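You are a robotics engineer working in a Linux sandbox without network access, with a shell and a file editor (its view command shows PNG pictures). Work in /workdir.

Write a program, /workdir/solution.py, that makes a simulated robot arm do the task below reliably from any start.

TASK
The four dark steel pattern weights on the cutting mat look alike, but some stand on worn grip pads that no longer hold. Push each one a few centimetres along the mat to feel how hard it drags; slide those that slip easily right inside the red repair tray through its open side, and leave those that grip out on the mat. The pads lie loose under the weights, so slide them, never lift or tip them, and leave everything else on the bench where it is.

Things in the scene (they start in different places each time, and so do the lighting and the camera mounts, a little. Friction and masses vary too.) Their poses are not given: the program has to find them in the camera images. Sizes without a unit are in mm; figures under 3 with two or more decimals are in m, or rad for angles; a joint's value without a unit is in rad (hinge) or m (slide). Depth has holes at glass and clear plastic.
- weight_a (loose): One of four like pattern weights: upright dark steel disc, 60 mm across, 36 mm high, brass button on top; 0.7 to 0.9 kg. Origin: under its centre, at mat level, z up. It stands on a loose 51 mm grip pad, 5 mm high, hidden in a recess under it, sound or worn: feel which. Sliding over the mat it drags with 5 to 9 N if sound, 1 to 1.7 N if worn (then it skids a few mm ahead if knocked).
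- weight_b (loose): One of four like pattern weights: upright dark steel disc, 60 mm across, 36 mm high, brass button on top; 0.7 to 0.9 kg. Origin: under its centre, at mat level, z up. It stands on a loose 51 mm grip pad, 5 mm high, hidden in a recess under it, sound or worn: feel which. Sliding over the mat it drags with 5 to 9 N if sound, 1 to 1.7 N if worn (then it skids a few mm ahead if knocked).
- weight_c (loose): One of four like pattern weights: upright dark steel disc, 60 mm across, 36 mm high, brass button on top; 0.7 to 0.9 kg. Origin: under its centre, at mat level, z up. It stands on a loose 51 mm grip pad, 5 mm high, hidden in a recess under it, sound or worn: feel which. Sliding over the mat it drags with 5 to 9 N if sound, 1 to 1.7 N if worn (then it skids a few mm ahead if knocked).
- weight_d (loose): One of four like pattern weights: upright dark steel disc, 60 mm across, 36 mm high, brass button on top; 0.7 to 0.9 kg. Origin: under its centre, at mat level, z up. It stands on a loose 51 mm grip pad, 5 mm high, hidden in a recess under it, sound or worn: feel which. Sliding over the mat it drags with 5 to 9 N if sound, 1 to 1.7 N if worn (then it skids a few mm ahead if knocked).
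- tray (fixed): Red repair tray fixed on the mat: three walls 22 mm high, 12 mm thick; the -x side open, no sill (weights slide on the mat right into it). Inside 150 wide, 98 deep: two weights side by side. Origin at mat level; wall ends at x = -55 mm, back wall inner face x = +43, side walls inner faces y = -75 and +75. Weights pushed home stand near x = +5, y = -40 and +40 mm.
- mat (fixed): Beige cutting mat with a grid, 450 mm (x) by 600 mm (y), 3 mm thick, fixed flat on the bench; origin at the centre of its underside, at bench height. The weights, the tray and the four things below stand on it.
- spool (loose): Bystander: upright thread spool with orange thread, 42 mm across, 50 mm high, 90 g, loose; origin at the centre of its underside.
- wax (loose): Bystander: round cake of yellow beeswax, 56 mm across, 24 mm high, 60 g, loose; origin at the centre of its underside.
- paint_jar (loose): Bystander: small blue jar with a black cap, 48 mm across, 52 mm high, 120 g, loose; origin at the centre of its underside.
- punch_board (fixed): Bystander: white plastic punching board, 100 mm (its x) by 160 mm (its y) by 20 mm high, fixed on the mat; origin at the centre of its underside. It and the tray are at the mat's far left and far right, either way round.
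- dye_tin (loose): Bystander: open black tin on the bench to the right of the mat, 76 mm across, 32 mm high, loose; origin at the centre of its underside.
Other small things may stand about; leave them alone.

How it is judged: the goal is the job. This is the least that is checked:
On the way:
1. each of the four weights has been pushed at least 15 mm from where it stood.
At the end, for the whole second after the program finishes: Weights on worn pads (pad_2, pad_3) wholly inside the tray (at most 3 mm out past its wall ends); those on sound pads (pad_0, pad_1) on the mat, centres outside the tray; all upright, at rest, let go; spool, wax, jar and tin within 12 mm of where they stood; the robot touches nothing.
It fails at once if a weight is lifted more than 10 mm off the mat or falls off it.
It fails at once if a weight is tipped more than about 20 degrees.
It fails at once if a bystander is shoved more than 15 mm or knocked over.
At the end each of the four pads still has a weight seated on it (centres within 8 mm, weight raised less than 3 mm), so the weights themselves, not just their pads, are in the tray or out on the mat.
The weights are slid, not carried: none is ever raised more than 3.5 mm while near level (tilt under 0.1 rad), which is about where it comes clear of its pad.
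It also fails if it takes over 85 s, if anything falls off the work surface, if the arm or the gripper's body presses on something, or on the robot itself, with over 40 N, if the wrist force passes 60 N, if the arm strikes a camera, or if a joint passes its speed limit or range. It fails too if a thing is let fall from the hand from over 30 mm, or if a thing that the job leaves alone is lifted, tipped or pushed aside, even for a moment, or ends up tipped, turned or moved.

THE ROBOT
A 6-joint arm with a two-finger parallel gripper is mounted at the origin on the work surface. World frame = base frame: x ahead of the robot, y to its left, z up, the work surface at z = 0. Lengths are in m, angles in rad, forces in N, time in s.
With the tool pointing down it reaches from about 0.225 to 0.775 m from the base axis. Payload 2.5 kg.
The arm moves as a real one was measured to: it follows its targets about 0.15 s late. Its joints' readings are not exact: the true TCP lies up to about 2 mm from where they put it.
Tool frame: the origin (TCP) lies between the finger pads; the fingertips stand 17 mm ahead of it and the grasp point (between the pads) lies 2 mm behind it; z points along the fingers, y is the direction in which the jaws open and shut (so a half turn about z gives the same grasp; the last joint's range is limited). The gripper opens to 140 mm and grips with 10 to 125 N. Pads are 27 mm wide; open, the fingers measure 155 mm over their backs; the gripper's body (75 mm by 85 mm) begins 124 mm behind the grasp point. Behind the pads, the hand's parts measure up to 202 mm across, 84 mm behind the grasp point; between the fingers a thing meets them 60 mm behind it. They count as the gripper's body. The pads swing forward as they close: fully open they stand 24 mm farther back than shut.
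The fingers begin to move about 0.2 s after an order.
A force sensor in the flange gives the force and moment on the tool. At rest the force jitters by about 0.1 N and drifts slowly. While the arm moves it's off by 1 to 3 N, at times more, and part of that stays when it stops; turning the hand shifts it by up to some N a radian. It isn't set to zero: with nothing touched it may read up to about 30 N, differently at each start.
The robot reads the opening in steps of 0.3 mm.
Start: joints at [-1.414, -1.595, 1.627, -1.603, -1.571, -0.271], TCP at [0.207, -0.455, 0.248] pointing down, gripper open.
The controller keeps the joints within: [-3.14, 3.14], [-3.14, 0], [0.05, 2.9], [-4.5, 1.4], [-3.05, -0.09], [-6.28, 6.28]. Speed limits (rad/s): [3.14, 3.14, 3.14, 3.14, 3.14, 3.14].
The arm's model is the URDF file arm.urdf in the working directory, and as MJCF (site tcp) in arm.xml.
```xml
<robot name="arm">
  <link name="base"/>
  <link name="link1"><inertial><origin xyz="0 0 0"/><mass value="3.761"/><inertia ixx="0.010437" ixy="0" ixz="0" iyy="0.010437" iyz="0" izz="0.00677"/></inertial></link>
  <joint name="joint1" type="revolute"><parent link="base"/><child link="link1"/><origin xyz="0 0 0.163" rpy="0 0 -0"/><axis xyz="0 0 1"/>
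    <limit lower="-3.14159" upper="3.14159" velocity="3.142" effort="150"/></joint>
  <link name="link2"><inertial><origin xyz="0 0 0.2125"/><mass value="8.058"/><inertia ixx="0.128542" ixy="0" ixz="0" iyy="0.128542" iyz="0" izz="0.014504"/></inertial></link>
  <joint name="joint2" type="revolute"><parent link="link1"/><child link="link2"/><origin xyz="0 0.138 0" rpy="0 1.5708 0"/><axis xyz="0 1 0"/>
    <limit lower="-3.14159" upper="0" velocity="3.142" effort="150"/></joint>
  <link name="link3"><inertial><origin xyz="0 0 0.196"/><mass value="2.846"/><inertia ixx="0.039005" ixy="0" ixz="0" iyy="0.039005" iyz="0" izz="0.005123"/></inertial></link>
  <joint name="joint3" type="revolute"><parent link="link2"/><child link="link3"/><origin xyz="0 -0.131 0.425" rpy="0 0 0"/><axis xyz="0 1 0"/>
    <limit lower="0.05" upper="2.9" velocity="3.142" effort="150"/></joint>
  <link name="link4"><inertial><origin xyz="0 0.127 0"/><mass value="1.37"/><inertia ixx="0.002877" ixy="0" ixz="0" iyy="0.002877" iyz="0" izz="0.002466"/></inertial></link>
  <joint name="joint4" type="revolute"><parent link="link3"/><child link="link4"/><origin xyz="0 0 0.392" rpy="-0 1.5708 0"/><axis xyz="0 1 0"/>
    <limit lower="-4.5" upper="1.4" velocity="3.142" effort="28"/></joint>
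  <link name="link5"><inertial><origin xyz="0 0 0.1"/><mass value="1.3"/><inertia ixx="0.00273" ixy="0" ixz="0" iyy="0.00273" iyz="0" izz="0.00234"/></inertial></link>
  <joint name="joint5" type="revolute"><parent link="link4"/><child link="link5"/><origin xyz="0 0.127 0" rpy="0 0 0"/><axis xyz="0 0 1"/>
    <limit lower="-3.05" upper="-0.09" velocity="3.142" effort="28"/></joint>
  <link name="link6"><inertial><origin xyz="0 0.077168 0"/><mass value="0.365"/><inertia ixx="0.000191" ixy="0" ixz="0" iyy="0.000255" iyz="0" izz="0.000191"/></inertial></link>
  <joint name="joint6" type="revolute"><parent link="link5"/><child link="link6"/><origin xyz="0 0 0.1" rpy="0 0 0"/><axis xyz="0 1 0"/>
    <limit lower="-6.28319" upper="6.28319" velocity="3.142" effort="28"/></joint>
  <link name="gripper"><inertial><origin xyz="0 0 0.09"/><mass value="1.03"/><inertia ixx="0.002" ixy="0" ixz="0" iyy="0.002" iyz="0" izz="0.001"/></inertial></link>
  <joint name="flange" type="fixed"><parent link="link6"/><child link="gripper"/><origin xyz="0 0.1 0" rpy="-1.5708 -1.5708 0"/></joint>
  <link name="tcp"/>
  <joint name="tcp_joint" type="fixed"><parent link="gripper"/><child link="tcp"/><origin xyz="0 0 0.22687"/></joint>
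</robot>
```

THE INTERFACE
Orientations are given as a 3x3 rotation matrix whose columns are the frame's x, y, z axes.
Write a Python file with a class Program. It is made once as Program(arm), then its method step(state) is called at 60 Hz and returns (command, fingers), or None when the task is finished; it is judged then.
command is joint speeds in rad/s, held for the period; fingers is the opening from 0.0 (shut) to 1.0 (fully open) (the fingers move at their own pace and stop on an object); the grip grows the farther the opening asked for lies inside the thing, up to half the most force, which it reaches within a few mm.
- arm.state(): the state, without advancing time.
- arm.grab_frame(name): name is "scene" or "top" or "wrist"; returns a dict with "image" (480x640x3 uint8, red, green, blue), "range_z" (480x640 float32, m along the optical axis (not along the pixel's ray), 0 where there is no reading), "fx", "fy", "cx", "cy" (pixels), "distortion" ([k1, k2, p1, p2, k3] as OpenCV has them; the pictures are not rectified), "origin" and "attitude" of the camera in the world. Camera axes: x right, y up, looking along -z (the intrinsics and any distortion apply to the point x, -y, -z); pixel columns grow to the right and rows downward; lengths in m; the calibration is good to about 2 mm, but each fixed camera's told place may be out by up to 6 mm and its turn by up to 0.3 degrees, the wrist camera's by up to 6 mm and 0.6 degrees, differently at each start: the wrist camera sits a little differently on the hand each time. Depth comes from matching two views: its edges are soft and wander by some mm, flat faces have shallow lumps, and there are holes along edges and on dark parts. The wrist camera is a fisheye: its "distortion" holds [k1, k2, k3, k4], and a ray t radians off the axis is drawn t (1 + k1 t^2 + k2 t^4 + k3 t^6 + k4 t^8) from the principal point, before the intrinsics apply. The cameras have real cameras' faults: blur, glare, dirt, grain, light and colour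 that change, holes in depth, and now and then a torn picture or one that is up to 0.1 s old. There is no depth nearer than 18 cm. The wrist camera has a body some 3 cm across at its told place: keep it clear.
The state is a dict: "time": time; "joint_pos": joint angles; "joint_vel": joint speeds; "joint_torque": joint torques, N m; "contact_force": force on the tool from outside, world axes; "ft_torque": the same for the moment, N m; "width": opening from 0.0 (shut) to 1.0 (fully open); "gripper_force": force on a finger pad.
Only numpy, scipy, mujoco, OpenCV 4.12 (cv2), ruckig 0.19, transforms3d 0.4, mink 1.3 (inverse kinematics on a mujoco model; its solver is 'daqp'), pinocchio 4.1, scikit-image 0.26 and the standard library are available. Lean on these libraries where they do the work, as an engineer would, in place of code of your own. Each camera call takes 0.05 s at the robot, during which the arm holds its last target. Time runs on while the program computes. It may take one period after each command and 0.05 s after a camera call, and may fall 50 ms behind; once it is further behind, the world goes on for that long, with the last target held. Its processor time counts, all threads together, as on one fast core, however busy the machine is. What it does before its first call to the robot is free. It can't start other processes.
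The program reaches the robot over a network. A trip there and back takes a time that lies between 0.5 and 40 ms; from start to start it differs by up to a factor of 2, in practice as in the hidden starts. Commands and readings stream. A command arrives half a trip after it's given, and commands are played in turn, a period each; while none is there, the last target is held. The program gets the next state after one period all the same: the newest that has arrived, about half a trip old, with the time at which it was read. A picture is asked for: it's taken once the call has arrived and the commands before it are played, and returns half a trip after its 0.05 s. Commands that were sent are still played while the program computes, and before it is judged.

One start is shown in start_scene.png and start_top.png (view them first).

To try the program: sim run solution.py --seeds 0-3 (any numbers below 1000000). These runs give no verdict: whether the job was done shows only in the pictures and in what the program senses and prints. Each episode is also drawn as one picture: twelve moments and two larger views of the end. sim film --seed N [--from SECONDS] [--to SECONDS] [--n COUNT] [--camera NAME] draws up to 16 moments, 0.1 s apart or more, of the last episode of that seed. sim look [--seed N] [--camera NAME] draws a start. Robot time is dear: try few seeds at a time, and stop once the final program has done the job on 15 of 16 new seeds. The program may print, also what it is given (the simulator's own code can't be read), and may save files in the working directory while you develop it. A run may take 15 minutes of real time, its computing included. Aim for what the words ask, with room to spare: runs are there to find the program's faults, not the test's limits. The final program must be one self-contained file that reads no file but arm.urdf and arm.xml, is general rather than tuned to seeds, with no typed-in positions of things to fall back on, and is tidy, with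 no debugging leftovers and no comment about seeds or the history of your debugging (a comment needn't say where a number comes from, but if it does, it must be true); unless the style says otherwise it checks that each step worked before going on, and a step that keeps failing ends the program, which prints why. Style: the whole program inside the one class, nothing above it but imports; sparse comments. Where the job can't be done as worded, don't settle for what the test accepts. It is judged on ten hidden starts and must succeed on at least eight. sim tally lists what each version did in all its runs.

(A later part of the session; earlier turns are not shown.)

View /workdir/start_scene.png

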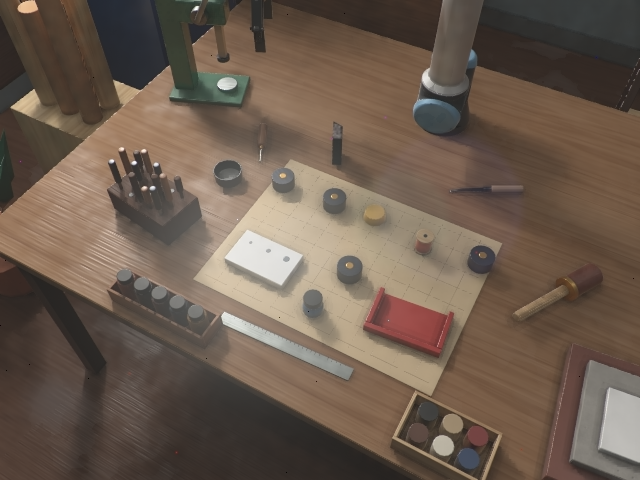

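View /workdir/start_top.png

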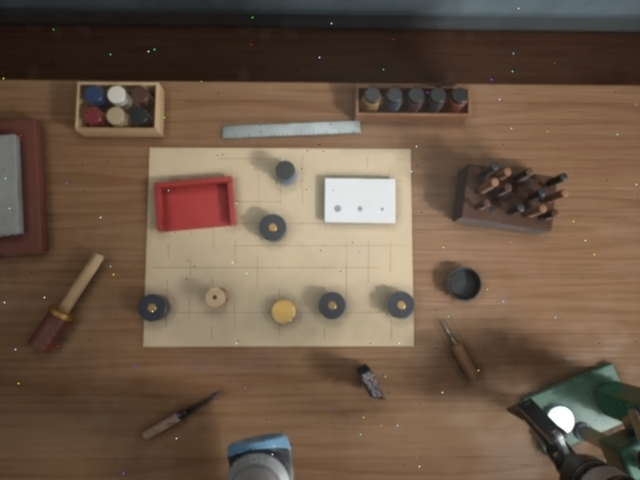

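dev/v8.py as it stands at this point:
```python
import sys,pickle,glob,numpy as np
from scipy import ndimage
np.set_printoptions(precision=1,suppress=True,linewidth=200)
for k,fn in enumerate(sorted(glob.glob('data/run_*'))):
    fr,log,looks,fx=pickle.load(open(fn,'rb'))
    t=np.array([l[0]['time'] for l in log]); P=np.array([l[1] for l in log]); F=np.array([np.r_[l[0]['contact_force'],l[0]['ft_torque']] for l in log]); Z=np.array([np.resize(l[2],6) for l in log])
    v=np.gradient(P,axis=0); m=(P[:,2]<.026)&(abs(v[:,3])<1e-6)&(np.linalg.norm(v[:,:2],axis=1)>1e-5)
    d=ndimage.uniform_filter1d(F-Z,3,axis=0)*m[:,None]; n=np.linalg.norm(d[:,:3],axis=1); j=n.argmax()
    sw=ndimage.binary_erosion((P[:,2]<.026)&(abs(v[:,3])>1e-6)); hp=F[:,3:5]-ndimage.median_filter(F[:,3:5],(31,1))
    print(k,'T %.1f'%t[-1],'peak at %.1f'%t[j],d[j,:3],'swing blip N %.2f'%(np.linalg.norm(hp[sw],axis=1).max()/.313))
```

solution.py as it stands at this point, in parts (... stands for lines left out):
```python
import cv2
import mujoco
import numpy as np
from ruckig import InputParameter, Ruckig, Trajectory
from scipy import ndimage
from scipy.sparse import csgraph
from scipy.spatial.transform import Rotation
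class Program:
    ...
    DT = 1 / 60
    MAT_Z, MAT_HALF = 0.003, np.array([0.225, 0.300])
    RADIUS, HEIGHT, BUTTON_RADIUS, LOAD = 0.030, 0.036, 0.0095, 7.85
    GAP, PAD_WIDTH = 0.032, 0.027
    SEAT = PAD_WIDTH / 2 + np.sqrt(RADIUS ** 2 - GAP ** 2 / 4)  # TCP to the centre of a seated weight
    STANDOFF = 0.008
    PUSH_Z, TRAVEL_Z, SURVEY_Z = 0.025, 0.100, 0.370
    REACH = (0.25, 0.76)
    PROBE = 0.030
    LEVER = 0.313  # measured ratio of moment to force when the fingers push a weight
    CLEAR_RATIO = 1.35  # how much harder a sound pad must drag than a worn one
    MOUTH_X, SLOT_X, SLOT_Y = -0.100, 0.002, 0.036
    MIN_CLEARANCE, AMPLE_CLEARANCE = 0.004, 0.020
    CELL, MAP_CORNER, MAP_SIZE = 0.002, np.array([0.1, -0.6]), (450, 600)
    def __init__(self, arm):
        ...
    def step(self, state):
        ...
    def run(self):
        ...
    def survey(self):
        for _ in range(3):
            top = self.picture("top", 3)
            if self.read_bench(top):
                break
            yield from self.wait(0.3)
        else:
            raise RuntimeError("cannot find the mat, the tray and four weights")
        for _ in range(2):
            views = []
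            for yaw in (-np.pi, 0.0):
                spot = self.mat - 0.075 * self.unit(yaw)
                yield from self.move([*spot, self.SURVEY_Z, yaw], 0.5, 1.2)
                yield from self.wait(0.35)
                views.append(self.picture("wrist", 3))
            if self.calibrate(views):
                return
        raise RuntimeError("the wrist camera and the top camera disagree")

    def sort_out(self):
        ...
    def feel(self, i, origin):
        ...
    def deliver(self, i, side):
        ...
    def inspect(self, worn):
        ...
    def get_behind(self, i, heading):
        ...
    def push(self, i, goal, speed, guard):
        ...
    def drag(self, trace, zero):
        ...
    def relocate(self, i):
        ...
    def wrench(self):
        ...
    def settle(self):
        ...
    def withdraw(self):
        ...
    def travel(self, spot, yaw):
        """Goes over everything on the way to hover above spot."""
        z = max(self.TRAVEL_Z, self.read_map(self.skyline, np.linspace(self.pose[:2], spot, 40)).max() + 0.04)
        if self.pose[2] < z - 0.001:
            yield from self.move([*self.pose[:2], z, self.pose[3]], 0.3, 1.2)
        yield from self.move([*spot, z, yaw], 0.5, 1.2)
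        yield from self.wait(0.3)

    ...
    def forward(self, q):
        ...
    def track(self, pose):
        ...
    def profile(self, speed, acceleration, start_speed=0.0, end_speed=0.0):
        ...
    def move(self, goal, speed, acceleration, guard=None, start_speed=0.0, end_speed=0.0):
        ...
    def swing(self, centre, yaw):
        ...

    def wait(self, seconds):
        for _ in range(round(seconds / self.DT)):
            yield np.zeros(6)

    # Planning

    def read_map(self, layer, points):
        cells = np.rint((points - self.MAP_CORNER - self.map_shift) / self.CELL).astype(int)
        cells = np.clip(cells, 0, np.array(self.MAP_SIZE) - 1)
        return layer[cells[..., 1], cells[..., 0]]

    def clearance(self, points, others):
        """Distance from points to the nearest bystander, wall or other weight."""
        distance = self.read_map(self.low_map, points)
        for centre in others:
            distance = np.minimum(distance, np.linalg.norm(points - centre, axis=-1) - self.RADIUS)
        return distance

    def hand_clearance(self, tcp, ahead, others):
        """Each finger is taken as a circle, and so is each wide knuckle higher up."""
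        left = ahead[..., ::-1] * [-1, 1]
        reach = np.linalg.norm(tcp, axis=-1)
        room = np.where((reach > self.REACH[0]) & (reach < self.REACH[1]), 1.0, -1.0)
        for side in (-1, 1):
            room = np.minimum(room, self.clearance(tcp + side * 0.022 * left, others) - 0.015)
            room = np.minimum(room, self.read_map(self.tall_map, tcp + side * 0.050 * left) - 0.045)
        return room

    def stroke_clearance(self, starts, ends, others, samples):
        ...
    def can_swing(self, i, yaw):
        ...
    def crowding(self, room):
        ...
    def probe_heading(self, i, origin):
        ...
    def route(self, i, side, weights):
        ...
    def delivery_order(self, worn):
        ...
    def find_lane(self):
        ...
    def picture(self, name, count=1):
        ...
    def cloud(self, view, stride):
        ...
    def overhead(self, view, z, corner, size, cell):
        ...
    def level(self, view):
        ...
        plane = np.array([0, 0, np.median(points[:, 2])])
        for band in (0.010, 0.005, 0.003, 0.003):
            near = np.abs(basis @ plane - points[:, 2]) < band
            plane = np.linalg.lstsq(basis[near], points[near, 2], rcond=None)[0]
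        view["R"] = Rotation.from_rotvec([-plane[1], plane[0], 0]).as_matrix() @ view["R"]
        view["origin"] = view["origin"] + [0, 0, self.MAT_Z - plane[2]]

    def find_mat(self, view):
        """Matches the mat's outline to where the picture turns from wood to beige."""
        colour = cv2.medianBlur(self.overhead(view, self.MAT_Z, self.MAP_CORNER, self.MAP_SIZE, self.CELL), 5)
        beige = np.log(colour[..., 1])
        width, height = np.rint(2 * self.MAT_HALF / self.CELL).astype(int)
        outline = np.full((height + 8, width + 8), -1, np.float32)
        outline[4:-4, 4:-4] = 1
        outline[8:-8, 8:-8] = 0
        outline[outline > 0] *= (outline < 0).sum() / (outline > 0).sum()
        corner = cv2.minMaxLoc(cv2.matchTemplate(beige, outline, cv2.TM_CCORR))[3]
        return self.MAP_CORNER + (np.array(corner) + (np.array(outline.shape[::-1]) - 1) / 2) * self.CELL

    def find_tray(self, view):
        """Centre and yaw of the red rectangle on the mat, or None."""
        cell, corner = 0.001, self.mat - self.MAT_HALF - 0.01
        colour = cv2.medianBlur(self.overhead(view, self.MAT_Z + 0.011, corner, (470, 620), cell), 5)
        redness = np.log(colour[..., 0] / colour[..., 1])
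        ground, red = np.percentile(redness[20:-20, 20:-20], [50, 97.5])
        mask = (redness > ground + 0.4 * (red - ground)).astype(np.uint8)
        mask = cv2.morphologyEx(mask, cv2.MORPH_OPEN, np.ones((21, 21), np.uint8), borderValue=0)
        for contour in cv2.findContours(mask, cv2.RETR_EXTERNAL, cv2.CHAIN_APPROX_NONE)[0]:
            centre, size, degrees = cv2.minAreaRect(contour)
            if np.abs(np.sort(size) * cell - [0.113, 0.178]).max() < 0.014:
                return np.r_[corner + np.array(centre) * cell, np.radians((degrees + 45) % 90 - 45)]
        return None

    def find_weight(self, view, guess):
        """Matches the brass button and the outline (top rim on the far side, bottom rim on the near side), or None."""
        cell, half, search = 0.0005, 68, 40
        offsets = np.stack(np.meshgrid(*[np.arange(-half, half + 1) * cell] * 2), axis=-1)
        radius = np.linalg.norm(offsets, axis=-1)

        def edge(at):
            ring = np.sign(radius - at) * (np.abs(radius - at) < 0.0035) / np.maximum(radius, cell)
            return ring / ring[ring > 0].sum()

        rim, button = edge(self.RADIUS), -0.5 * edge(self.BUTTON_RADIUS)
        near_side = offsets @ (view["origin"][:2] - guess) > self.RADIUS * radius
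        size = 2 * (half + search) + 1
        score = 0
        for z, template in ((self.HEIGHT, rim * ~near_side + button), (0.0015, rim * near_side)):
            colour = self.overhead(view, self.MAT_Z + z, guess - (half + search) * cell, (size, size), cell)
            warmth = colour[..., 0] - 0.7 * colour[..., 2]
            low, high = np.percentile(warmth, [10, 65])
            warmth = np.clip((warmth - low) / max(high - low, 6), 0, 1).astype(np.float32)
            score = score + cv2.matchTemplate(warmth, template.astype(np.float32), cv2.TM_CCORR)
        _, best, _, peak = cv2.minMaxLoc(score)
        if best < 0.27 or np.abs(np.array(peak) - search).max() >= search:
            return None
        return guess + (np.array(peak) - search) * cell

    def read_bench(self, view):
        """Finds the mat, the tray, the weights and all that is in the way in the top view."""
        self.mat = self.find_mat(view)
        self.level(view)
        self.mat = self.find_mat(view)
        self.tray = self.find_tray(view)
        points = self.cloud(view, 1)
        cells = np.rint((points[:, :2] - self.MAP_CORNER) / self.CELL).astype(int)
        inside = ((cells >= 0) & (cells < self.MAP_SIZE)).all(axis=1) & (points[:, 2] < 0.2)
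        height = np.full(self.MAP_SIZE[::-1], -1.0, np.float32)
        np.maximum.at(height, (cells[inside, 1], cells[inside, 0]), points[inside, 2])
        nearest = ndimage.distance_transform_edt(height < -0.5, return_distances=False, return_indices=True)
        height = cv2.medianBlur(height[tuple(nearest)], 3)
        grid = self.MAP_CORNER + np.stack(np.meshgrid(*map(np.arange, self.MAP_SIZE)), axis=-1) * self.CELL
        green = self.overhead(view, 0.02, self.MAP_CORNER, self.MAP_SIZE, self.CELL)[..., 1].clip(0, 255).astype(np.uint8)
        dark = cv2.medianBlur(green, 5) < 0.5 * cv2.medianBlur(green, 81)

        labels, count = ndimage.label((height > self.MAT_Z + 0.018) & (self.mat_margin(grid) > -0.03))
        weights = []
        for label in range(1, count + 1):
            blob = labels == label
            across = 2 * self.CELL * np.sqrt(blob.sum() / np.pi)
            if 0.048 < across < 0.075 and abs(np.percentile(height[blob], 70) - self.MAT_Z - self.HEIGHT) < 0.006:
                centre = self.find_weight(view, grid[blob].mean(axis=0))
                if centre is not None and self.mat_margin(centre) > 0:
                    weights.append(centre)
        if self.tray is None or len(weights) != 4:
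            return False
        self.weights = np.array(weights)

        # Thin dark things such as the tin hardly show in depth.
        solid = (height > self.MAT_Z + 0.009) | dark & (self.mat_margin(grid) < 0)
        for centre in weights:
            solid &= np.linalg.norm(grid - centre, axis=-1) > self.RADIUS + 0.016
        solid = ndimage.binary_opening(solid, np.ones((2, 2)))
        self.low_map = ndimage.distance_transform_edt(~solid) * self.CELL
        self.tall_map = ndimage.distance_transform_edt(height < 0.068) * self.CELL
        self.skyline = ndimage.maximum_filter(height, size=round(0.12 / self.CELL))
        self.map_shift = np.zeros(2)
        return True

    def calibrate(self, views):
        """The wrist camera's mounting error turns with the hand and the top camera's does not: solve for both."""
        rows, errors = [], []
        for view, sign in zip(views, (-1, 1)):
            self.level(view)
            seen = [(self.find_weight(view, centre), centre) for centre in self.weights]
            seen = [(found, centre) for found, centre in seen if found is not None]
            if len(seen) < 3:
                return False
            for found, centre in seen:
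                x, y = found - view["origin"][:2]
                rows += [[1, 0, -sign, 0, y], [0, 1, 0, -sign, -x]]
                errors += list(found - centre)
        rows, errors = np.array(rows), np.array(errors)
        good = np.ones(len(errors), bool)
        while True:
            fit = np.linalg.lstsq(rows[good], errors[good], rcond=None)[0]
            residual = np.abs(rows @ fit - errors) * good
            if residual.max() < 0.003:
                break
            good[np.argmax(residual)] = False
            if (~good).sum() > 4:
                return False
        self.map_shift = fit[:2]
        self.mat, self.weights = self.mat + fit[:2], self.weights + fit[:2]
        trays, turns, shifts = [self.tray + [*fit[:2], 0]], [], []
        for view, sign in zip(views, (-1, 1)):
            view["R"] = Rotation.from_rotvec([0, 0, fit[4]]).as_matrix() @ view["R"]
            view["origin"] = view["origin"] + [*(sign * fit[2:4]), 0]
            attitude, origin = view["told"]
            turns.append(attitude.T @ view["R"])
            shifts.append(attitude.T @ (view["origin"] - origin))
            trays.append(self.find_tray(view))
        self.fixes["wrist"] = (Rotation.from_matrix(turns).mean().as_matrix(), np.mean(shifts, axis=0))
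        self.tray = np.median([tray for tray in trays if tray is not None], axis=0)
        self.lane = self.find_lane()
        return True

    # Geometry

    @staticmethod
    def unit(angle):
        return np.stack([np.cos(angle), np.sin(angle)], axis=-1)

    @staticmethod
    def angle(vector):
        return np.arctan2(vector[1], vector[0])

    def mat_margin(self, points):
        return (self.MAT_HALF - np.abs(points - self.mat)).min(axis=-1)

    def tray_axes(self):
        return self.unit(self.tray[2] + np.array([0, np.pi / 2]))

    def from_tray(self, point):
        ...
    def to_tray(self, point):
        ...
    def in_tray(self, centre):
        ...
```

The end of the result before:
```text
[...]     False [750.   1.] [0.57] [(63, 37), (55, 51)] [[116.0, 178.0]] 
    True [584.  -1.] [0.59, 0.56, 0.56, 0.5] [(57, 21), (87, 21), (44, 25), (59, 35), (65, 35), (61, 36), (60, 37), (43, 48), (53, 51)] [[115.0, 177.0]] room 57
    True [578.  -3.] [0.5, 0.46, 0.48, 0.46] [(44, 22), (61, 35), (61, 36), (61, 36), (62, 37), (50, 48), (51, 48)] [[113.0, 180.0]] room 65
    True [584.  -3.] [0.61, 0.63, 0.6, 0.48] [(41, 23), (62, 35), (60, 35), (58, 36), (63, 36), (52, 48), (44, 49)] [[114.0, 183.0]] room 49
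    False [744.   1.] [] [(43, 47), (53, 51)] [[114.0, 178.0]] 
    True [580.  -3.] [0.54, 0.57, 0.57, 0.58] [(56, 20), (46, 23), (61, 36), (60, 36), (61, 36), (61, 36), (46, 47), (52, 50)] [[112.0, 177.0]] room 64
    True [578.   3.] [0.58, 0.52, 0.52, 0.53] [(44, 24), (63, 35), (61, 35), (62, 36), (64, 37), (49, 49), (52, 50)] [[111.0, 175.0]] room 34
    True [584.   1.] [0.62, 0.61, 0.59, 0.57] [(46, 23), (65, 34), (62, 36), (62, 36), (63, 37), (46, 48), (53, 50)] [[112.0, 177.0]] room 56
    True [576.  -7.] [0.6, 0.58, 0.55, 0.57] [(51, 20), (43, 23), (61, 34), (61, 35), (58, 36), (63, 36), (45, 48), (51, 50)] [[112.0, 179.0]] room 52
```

```bash
cd /workdir; cat > dev/cap3.py <<'E'
import pickle,time,numpy as np
class Program:
    def __init__(s,arm): s.arm=arm
    def step(s,st):
        fr=[s.arm.grab_frame('top') for _ in range(3)]
        pickle.dump(fr,open(f'data/top_{time.time_ns()}.pkl','wb'))
E
sim run dev/cap3.py --seeds 100-147 | tail -1; ls data/top_* | wc -l
cat > dev/off3.py <<'E'
import sys,pickle,glob,time,cv2,numpy as np
sys.path.insert(0,'.')
from solution import Program
class A:
    def grab_frame(s,n): return s.fr.pop(0)
ims=[]
for k,fn in enumerate(sorted(glob.glob('data/top_*'))):
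    a=A(); a.fr=pickle.load(open(fn,'rb')); p=Program(a); top=p.picture('top',3); ok=p.read_bench(top)
    im=p.overhead(top,0.02,p.MAP_CORNER,p.MAP_SIZE,p.CELL)[...,::-1].clip(0,255).astype('u1').copy()
    px=lambda x: tuple(int(round(c)) for c in (x-p.MAP_CORNER)/p.CELL)
    cv2.rectangle(im,px(p.mat-p.MAT_HALF),px(p.mat+p.MAT_HALF),(255,0,0))
    if ok:
        im[(p.low_map>0)&(p.low_map<0.0025)]=(0,255,0)
        cv2.polylines(im,[np.array([px(p.from_tray(np.array(c))) for c in [(-.055,-.075),(.043,-.075),(.043,.075),(-.055,.075)]])],False,(255,255,0))
        for w in p.weights: cv2.circle(im,px(w),15,(0,0,255))
    print(k,ok,np.rint(p.mat*1e3),'room %.0f'%(1e3*(p.clearance(p.weights,[]).min()-.03)) if ok else '',end=' | ')
    im=im[85:485,105:370].transpose(1,0,2)[::-1,::-1].copy(); cv2.putText(im,f'{k} {ok}',(3,14),0,.5,(255,255,255)); ims.append(im)
for j in (0,1): cv2.imwrite(f'm{j}.png',np.vstack([np.hstack(ims[i:i+4]) for i in range(24*j,24*j+24,4)]))
E
python - <<'E'
s=open('solution.py').read()
i=s.index('    def find_mat'); j=s.index('    def find_tray')
s=s[:i]+'''    def find_mat(self, view):
        """Centre of the mat-sized rectangle that is brighter inside than outside along all four sides."""
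        green = self.overhead(view, self.MAT_Z, self.MAP_CORNER, self.MAP_SIZE, self.CELL)[..., 1]
        bright = np.log(cv2.medianBlur(green, 5))
        reach = np.rint(self.MAT_HALF / self.CELL).astype(int)[::-1]
        sides = []
        for axis in (0, 1):
            rise = np.tanh(ndimage.gaussian_filter1d(bright, 2, axis=axis, order=1) / 0.05)
            rise = ndimage.uniform_filter1d(rise, 2 * reach[1 - axis], axis=1 - axis, mode="constant")
            sides += [np.roll(rise, reach[axis], axis), np.roll(-rise, -reach[axis], axis)]
        score = np.mean(sides, axis=0) + np.min(sides, axis=0)
        return self.MAP_CORNER + np.array(cv2.minMaxLoc(score)[3]) * self.CELL

'''+s[j:]
open('solution.py','w').write(s)
E
python dev/off3.py
```

View /workdir/m0.png

View /workdir/m1.png

```text
48 run
48
0 True [582.  -8.] room 67 | 1 True [578.   2.] room 80 | 2 True [578.   6.] room 59 | 3 True [584.   0.] room 50 | 4 True [578.   0.] room 38 | 5 True [582.  -4.] room 64 | 6 True [586.   2.] room 54 | 7 True [578.   0.] room 38 | 8 True [582.   0.] room 64 | 9 True [578.  -4.] room 48 | 10 True [572.   0.] room 65 | 11 True [582.  -4.] room 18 | 12 True [578.   4.] room 50 | 13 True [576.  -2.] room 54 | 14 True [584.  -2.] room 56 | 15 True [578.   6.] room 57 | 16 True [582.   2.] room 48 | 17 False [580.   2.]  | 18 True [580.   0.] room 47 | 19 True [580.   2.] room 64 | 20 True [578.  -2.] room 62 | 21 True [572.  -2.] room 55 | 22 True [580.   4.] room 60 | 23 True [580.  -4.] room 20 | 24 True [584.  -2.] room 57 | 25 True [578.  -2.] room 65 | 26 True [578.   2.] room 75 | 27 True [586.  -2.] room 49 | 28 True [580.  -2.] room 64 | 29 True [578.   4.] room 34 | 30 True [584.   0.] room 56 | 31 True [576.  -6.] room 52 | 32 True [580.  -6.] room 52 | 33 True [582.   2.] room 56 | 34 True [578.  -4.] room 50 | 35 True [578.  -2.] room 61 | 36 True [580.   0.] room 58 | 37 True [580.  -4.] room 48 | 38 True [574.  -2.] room 60 | 39 True [586.  -2.] room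 75 | 40 True [576.   4.] room 64 | 41 True [580.  -6.] room 78 | 42 True [582.   4.] room 61 | 43 True [580.   4.] room 40 | 44 True [580.   0.] room 42 | 45 True [576.   4.] room 76 | 46 True [578.   2.] room 66 | 47 True [576.   2.] room 78 |
```

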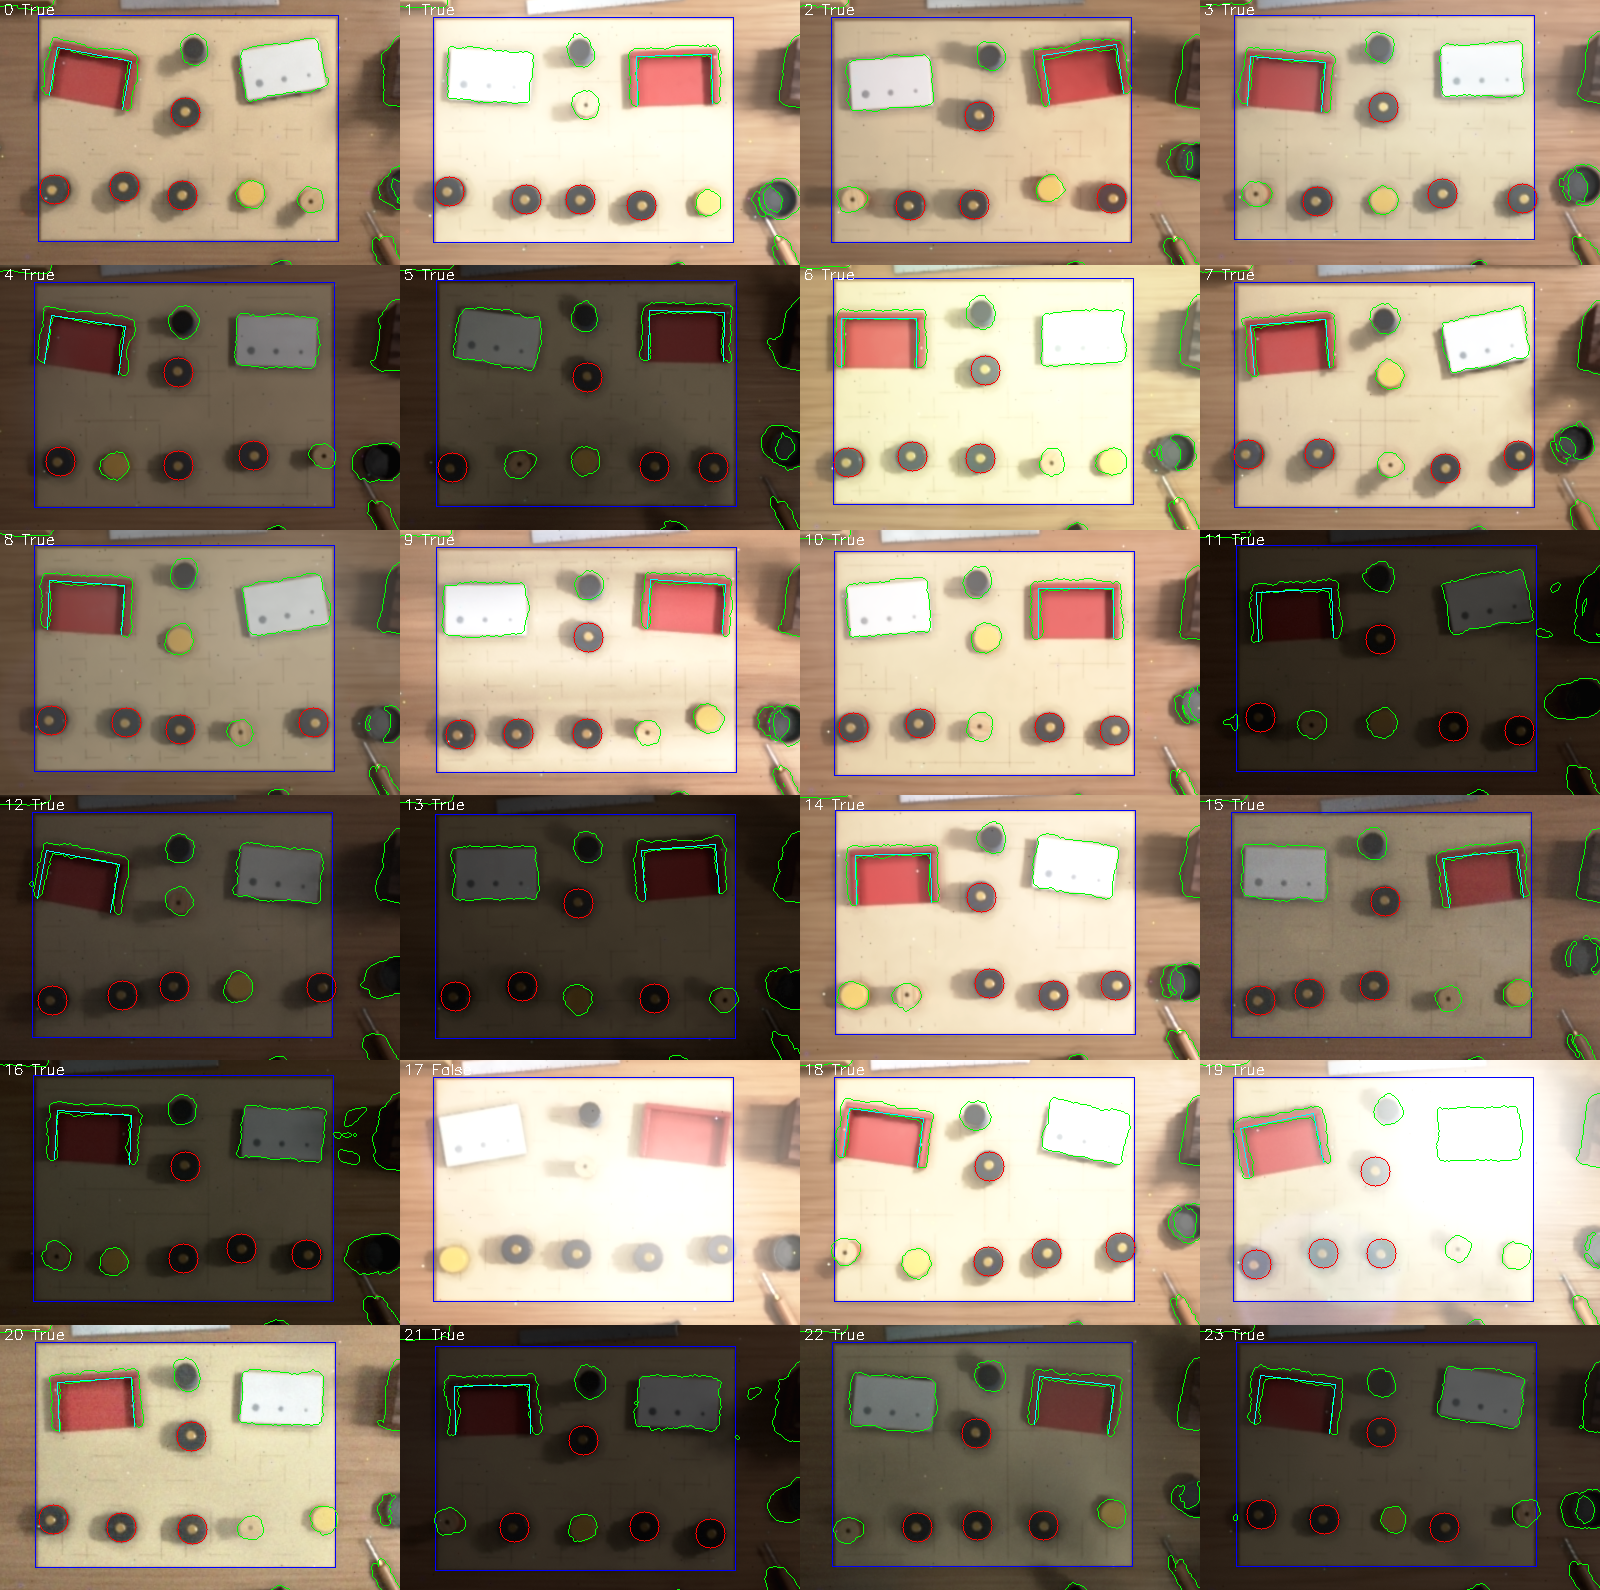

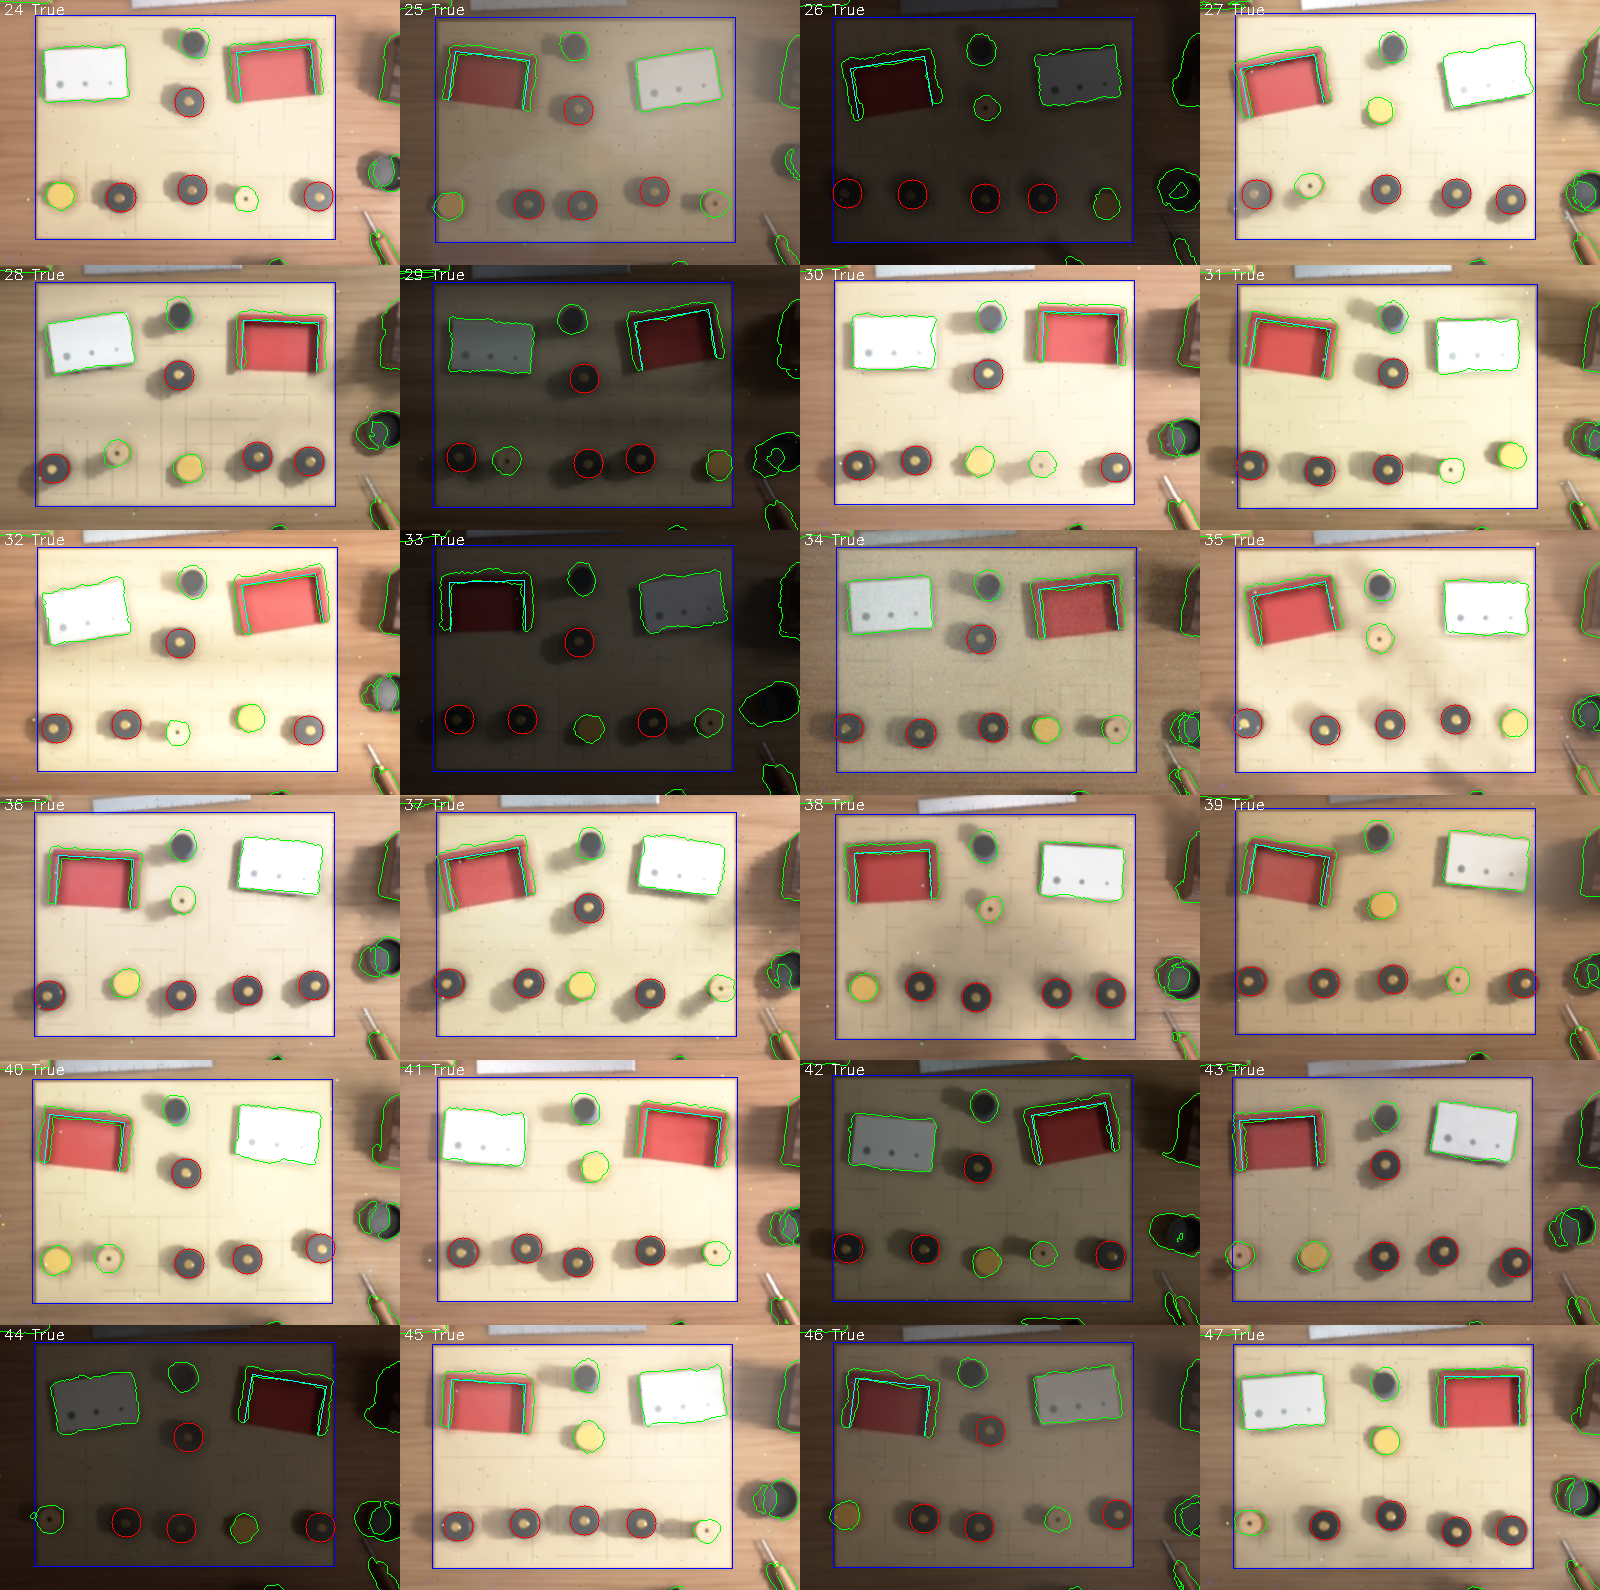

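```bash
cd /workdir; python - <<'E'
s=open('solution.py').read()
def sub(a,b,new):
    global s
    i=s.index(a); j=s.index(b,i); s=s[:i]+new+s[j:]
def rep(a,b):
    global s
    assert s.count(a)==1,a; s=s.replace(a,b)
sub('    def find_tray','    def find_weight','''    def find_tray(self, view):
        """Centre and yaw of the red rectangle on the mat, or None."""
        cell, corner = 0.001, self.mat - self.MAT_HALF
        size = tuple(np.rint(2 * self.MAT_HALF / cell).astype(int))
        colour = cv2.medianBlur(self.overhead(view, self.MAT_Z + 0.011, corner, size, cell), 5)
        redness = np.log(colour[..., 0] / colour[..., 1])
        ground, red = np.percentile(redness[10:-10, 10:-10], [50, 97.5])
        tray, least = None, 0.012
        for share in (0.3, 0.4, 0.55, 0.7):
            mask = (redness > ground + share * (red - ground)).astype(np.uint8)
            mask = cv2.morphologyEx(mask, cv2.MORPH_OPEN, np.ones((21, 21), np.uint8), borderValue=0)
            for contour in cv2.findContours(mask, cv2.RETR_EXTERNAL, cv2.CHAIN_APPROX_NONE)[0]:
                centre, sides, degrees = cv2.minAreaRect(contour)
                misfit = np.abs(np.sort(sides) * cell - [0.113, 0.178]).max()
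                if misfit < least:
                    tray, least = np.r_[corner + np.array(centre) * cell, np.radians((degrees + 45) % 90 - 45)], misfit
        return tray

''')
sub('    def read_bench','    # Geometry','''    def read_bench(self, view):
        """Finds the mat, the weights and all that is in the way in the top view."""
        self.map_shift = np.zeros(2)
        self.mat = self.find_mat(view)
        self.level(view)
        self.mat = self.find_mat(view)
        height = self.height_map(self.cloud(view, 1))
        nearest = ndimage.distance_transform_edt(np.isinf(height), return_distances=False, return_indices=True)
        height = cv2.medianBlur(height[tuple(nearest)], 3)
        grid = self.map_points()

        labels, count = ndimage.label((height > self.MAT_Z + 0.018) & (self.mat_margin(grid) > -0.03))
        shaped, matched = [], []
        for label in range(1, count + 1):
            blob = labels == label
            across = 2 * self.CELL * np.sqrt(blob.sum() / np.pi)
            if 0.048 < across < 0.075 and abs(np.percentile(height[blob], 70) - self.MAT_Z - self.HEIGHT) < 0.006:
                shaped.append(grid[blob].mean(axis=0))
                centre = self.find_weight(view, shaped[-1])
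                if centre is not None:
                    shaped[-1] = centre
                    matched.append(centre)
        self.weights = np.array(shaped if len(shaped) == 4 else matched)

        # Thin dark things such as the tin hardly show in the top camera's depth.
        green = self.overhead(view, 0.02, self.MAP_CORNER, self.MAP_SIZE, self.CELL)[..., 1].clip(0, 255).astype(np.uint8)
        dark = cv2.medianBlur(green, 5) < 0.5 * cv2.medianBlur(green, 81)
        self.solid = (height > self.MAT_Z + 0.009) | dark & (self.mat_margin(grid) < -0.02)
        self.tall_map = ndimage.distance_transform_edt(height < 0.068) * self.CELL
        self.skyline = ndimage.maximum_filter(height, size=round(0.12 / self.CELL))
        return len(self.weights) == 4

    def height_map(self, points):
        height = np.full(self.MAP_SIZE[::-1], -np.inf, np.float32)
        points = points[points[:, 2] < 0.2]
        np.maximum.at(height, self.cells(points[:, :2]), points[:, 2])
        return height

    def map_obstacles(self, views):
        """Adds what the wrist camera saw beside the mat, and takes the weights out of the map."""
        grid = self.map_points()
        from_weights = np.linalg.norm(grid[:, :, None] - self.weights, axis=-1).min(axis=-1) - self.RADIUS
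        beside = (self.mat_margin(grid) < 0) & (from_weights > 0.025)
        solid = self.solid & (from_weights > 0.016)
        for view in views:
            solid |= beside & (cv2.dilate(self.height_map(self.cloud(view, 2)), np.ones((2, 2))) > 0.010)
        self.low_map = ndimage.distance_transform_edt(~ndimage.binary_opening(solid, np.ones((3, 3)))) * self.CELL
        self.lane = self.find_lane()

    def calibrate(self, top, views):
        """The wrist camera's mounting error turns with the hand and the top camera's does not: solve for both."""
        rows, errors = [], []
        for view, sign in zip(views, (-1, 1)):
            self.level(view)
            seen = [(self.find_weight(view, centre), centre) for centre in self.weights]
            seen = [(found, centre) for found, centre in seen if found is not None]
            if len(seen) < 2:
                return False
            for found, centre in seen:
                x, y = found - view["origin"][:2]
                rows += [[1, 0, -sign, 0, y], [0, 1, 0, -sign, -x]]
                errors += list(found - centre)
        rows, errors = np.array(rows), np.array(errors)
        good = np.ones(len(errors), bool)
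        while True:
            fit = np.linalg.lstsq(rows[good], errors[good], rcond=None)[0]
            residual = np.abs(rows @ fit - errors) * good
            if residual.max() < 0.003:
                break
            good[np.argmax(residual)] = False
            if good.mean() < 0.75:
                return False
        self.map_shift = fit[:2]
        self.mat, self.weights = self.mat + fit[:2], self.weights + fit[:2]
        top["origin"] = top["origin"] + [*fit[:2], 0]
        turns, shifts = [], []
        for view, sign in zip(views, (-1, 1)):
            view["R"] = Rotation.from_rotvec([0, 0, fit[4]]).as_matrix() @ view["R"]
            view["origin"] = view["origin"] + [*(sign * fit[2:4]), 0]
            attitude, origin = view["told"]
            turns.append(attitude.T @ view["R"])
            shifts.append(attitude.T @ (view["origin"] - origin))
        self.fixes["wrist"] = (Rotation.from_matrix(turns).mean().as_matrix(), np.mean(shifts, axis=0))
        return True

''')
rep('''cannot find the mat, the tray and four weights''','''cannot find four weights on the mat''')
rep('''            if self.calibrate(views):
                return
        raise RuntimeError("the wrist camera and the top camera disagree")
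''','''            if self.calibrate(top, views):
                break
        else:
            raise RuntimeError("the wrist camera and the top camera disagree")
        trays = [tray for tray in map(self.find_tray, [top, *views]) if tray is not None]
        if not trays:
            raise RuntimeError("cannot find the tray")
        self.tray = np.median(trays, axis=0)
        self.map_obstacles(views)
''')
sub('    def read_map','    def clearance','')
s=s.replace('self.read_map(self.skyline, np.linspace(self.pose[:2], spot, 40)).max()','self.skyline[self.cells(np.linspace(self.pose[:2], spot, 40))].max()')
rep('self.read_map(self.low_map, points)','self.low_map[self.cells(points)]')
rep('self.read_map(self.tall_map, tcp + side * 0.050 * left)','self.tall_map[self.cells(tcp + side * 0.050 * left)]')
rep('''    def mat_margin(''','''    def cells(self, points):
        cells = np.rint((points - self.MAP_CORNER - self.map_shift) / self.CELL).astype(int)
        cells = np.clip(cells, 0, np.array(self.MAP_SIZE) - 1)
        return cells[..., 1], cells[..., 0]

    def map_points(self):
        return self.MAP_CORNER + self.map_shift + np.stack(np.meshgrid(*map(np.arange, self.MAP_SIZE)), axis=-1) * self.CELL

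    def mat_margin(''')
open('solution.py','w').write(s)
E
cat > dev/off4.py <<'E'
import sys,pickle,glob,time,cv2,numpy as np
sys.path.insert(0,'.')
from solution import Program
np.set_printoptions(precision=1,suppress=True,linewidth=200)
class A:
    def grab_frame(s,n): return s.fr.pop(0)
if len(sys.argv)<2:
  for k,fn in enumerate(sorted(glob.glob('data/top_*'))):
    a=A(); a.fr=pickle.load(open(fn,'rb')); p=Program(a); top=p.picture('top',3); ok=p.read_bench(top); t=p.find_tray(top)
    if not ok or t is None: print(k,ok,t)
ims=[]
for fn in sorted(glob.glob('data/run_*')):
    a=A(); a.fr=pickle.load(open(fn,'rb'))[0][:9]; p=Program(a); t=time.process_time(); top=p.picture('top',3); ok=p.read_bench(top); v=[p.picture('wrist',3) for _ in range(2)]
    print(ok,p.calibrate(top,v)); T=[p.find_tray(x) for x in [top,*v]]; print([x if x is None else x*1e3 for x in T]); p.tray=np.median([x for x in T if x is not None],0); p.map_obstacles(v); print(time.process_time()-t)
    r=[]
    for vv in (top,v[1]):
        im=p.overhead(vv,0.02,p.MAP_CORNER+p.map_shift,p.MAP_SIZE,p.CELL)[...,::-1].clip(0,255).astype('u1').copy(); im[(p.low_map>0)&(p.low_map<0.0025)]=(0,255,0)
        r.append(im[60:530,60:370].transpose(1,0,2)[::-1,::-1])
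    ims.append(np.vstack(r))
ims=ims[-8:]
cv2.imwrite('m0.png',np.vstack([np.hstack(ims[i:i+4]) for i in range(0,len(ims),4)]))
E
python dev/off4.py
cat > dev/go.sh <<'E'
cd /workdir; sed 's/^        if best < 0.27/        self.last_score = best\n        if best < 0.27/' solution.py | cat - dev/tail.py > dev/logged.py; sim run dev/logged.py --seeds $1
E
sh dev/go.sh 111,116,118,127; python dev/off4.py x | tail -12
```

View /workdir/m0.png

```text
True True
[array([ 675.1,  185.5, -157.4]), array([ 675.9,  185.7, -154.3]), array([ 675.4,  186. , -155.9])]
0.792400636
True True
[array([ 680.6, -195.3,  -83.1]), array([ 680.2, -197.5,  -88. ]), array([ 679.7, -197.6,  -88.7])]
0.7503780229999997
True True
[array([ 682.4, -195.4,   32.6]), array([ 682.3, -196.2,   31.2]), array([ 681.9, -196.1,   34.5])]
0.7778004199999984
True True
[array([ 690.1,  191.1, -170.7]), array([ 690.3,  191.3, -171.2]), array([ 690. ,  191.2, -168.6])]
0.7628489470000019
seed 111: ran (56.33 s, 1.52 s of it while the program computed)
  peaks (forces smoothed over 0.04 s; joint_speed as a share of its limit): {'wrist_N': 6.9, 'joint_speed': 0.74}
  printed:
    Weight 0: pushed 28 mm, drag 6.1 N.
    Weight 1: pushed 29 mm, drag 2.6 N.
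    Weight 2: pushed 28 mm, drag 5.9 N.
    Weight 3: pushed 29 mm, drag 2.4 N.
    Weight 3: at [ 2. 35.] mm in the tray.
    Weight 1: at [  1. -36.] mm in the tray.
    Done: the two weights that slip are in the tray, the two that grip are on the mat.
seed 116: ran (56.56 s, 1.12 s of it while the program computed)
  peaks (forces smoothed over 0.04 s; joint_speed as a share of its limit): {'wrist_N': 6.1, 'joint_speed': 0.75}
  printed:
    Weight 0: pushed 29 mm, drag 2.3 N.
    Weight 1: pushed 29 mm, drag 2.7 N.
    Weight 2: pushed 28 mm, drag 7.1 N.
    Weight 3: pushed 28 mm, drag 6.6 N.
    Weight 0: at [ 2. 37.] mm in the tray.
    Weight 1: at [  1. -36.] mm in the tray.
    Done: the two weights that slip are in the tray, the two that grip are on the mat.
seed 118: ran (56.82 s, 1.26 s of it while the program computed)
  peaks (forces smoothed over 0.04 s; joint_speed as a share of its limit): {'wrist_N': 5.57, 'joint_speed': 0.75}
  printed:
    Weight 0: pushed 29 mm, drag 5.9 N.
    Weight 1: pushed 29 mm, drag 2.4 N.
    Weight 2: pushed 28 mm, drag 6.6 N.
    Weight 3: pushed 30 mm, drag 2.4 N.
    Weight 1: at [  2. -37.] mm in the tray.
    Weight 3: at [ 2. 36.] mm in the tray.
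    Done: the two weights that slip are in the tray, the two that grip are on the mat.
seed 127: ran (50.06 s, 1.6 s of it while the program computed)
  peaks (forces smoothed over 0.04 s; joint_speed as a share of its limit): {'wrist_N': 12.87, 'joint_speed': 0.74}
  printed:
    Weight 0: pushed 28 mm, drag 5.7 N.
    Weight 1: pushed 28 mm, drag 6.2 N.
    Weight 2: pushed 30 mm, drag 2.8 N.
    Weight 3: pushed 29 mm, drag 2.2 N.
    Weight 3: at [ 2. 36.] mm in the tray.
    Weight 2: at [  1. -36.] mm in the tray.
    Done: the two weights that slip are in the tray, the two that grip are on the mat.
seed 111 drawn, picture: /workdir/pics/film_99_111.png
seed 116 drawn, picture: /workdir/pics/film_99_116.png
seed 118 drawn, picture: /workdir/pics/film_99_118.png
seed 127 drawn, picture: /workdir/pics/film_99_127.png
4 run
True True
[array([672.8, 182.7, 163.7]), array([671.9, 182.3, 165.1]), array([671.3, 182.7, 163.2])]
0.7725876339999997
True True
[array([672.9, 181.9,  44.4]), array([673.4, 181.3,  52.6]), array([672.4, 181.4,  50. ])]
0.7708497410000001
True True
[array([674. , 204.5, 189.5]), array([673.8, 203.8, 176.7]), array([673.8, 205.1, 175.9])]
0.7830304839999993
True True
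[array([ 691.4, -207. , -113.2]), array([ 691. , -207.8, -100.7]), None]
0.7756922279999996
```

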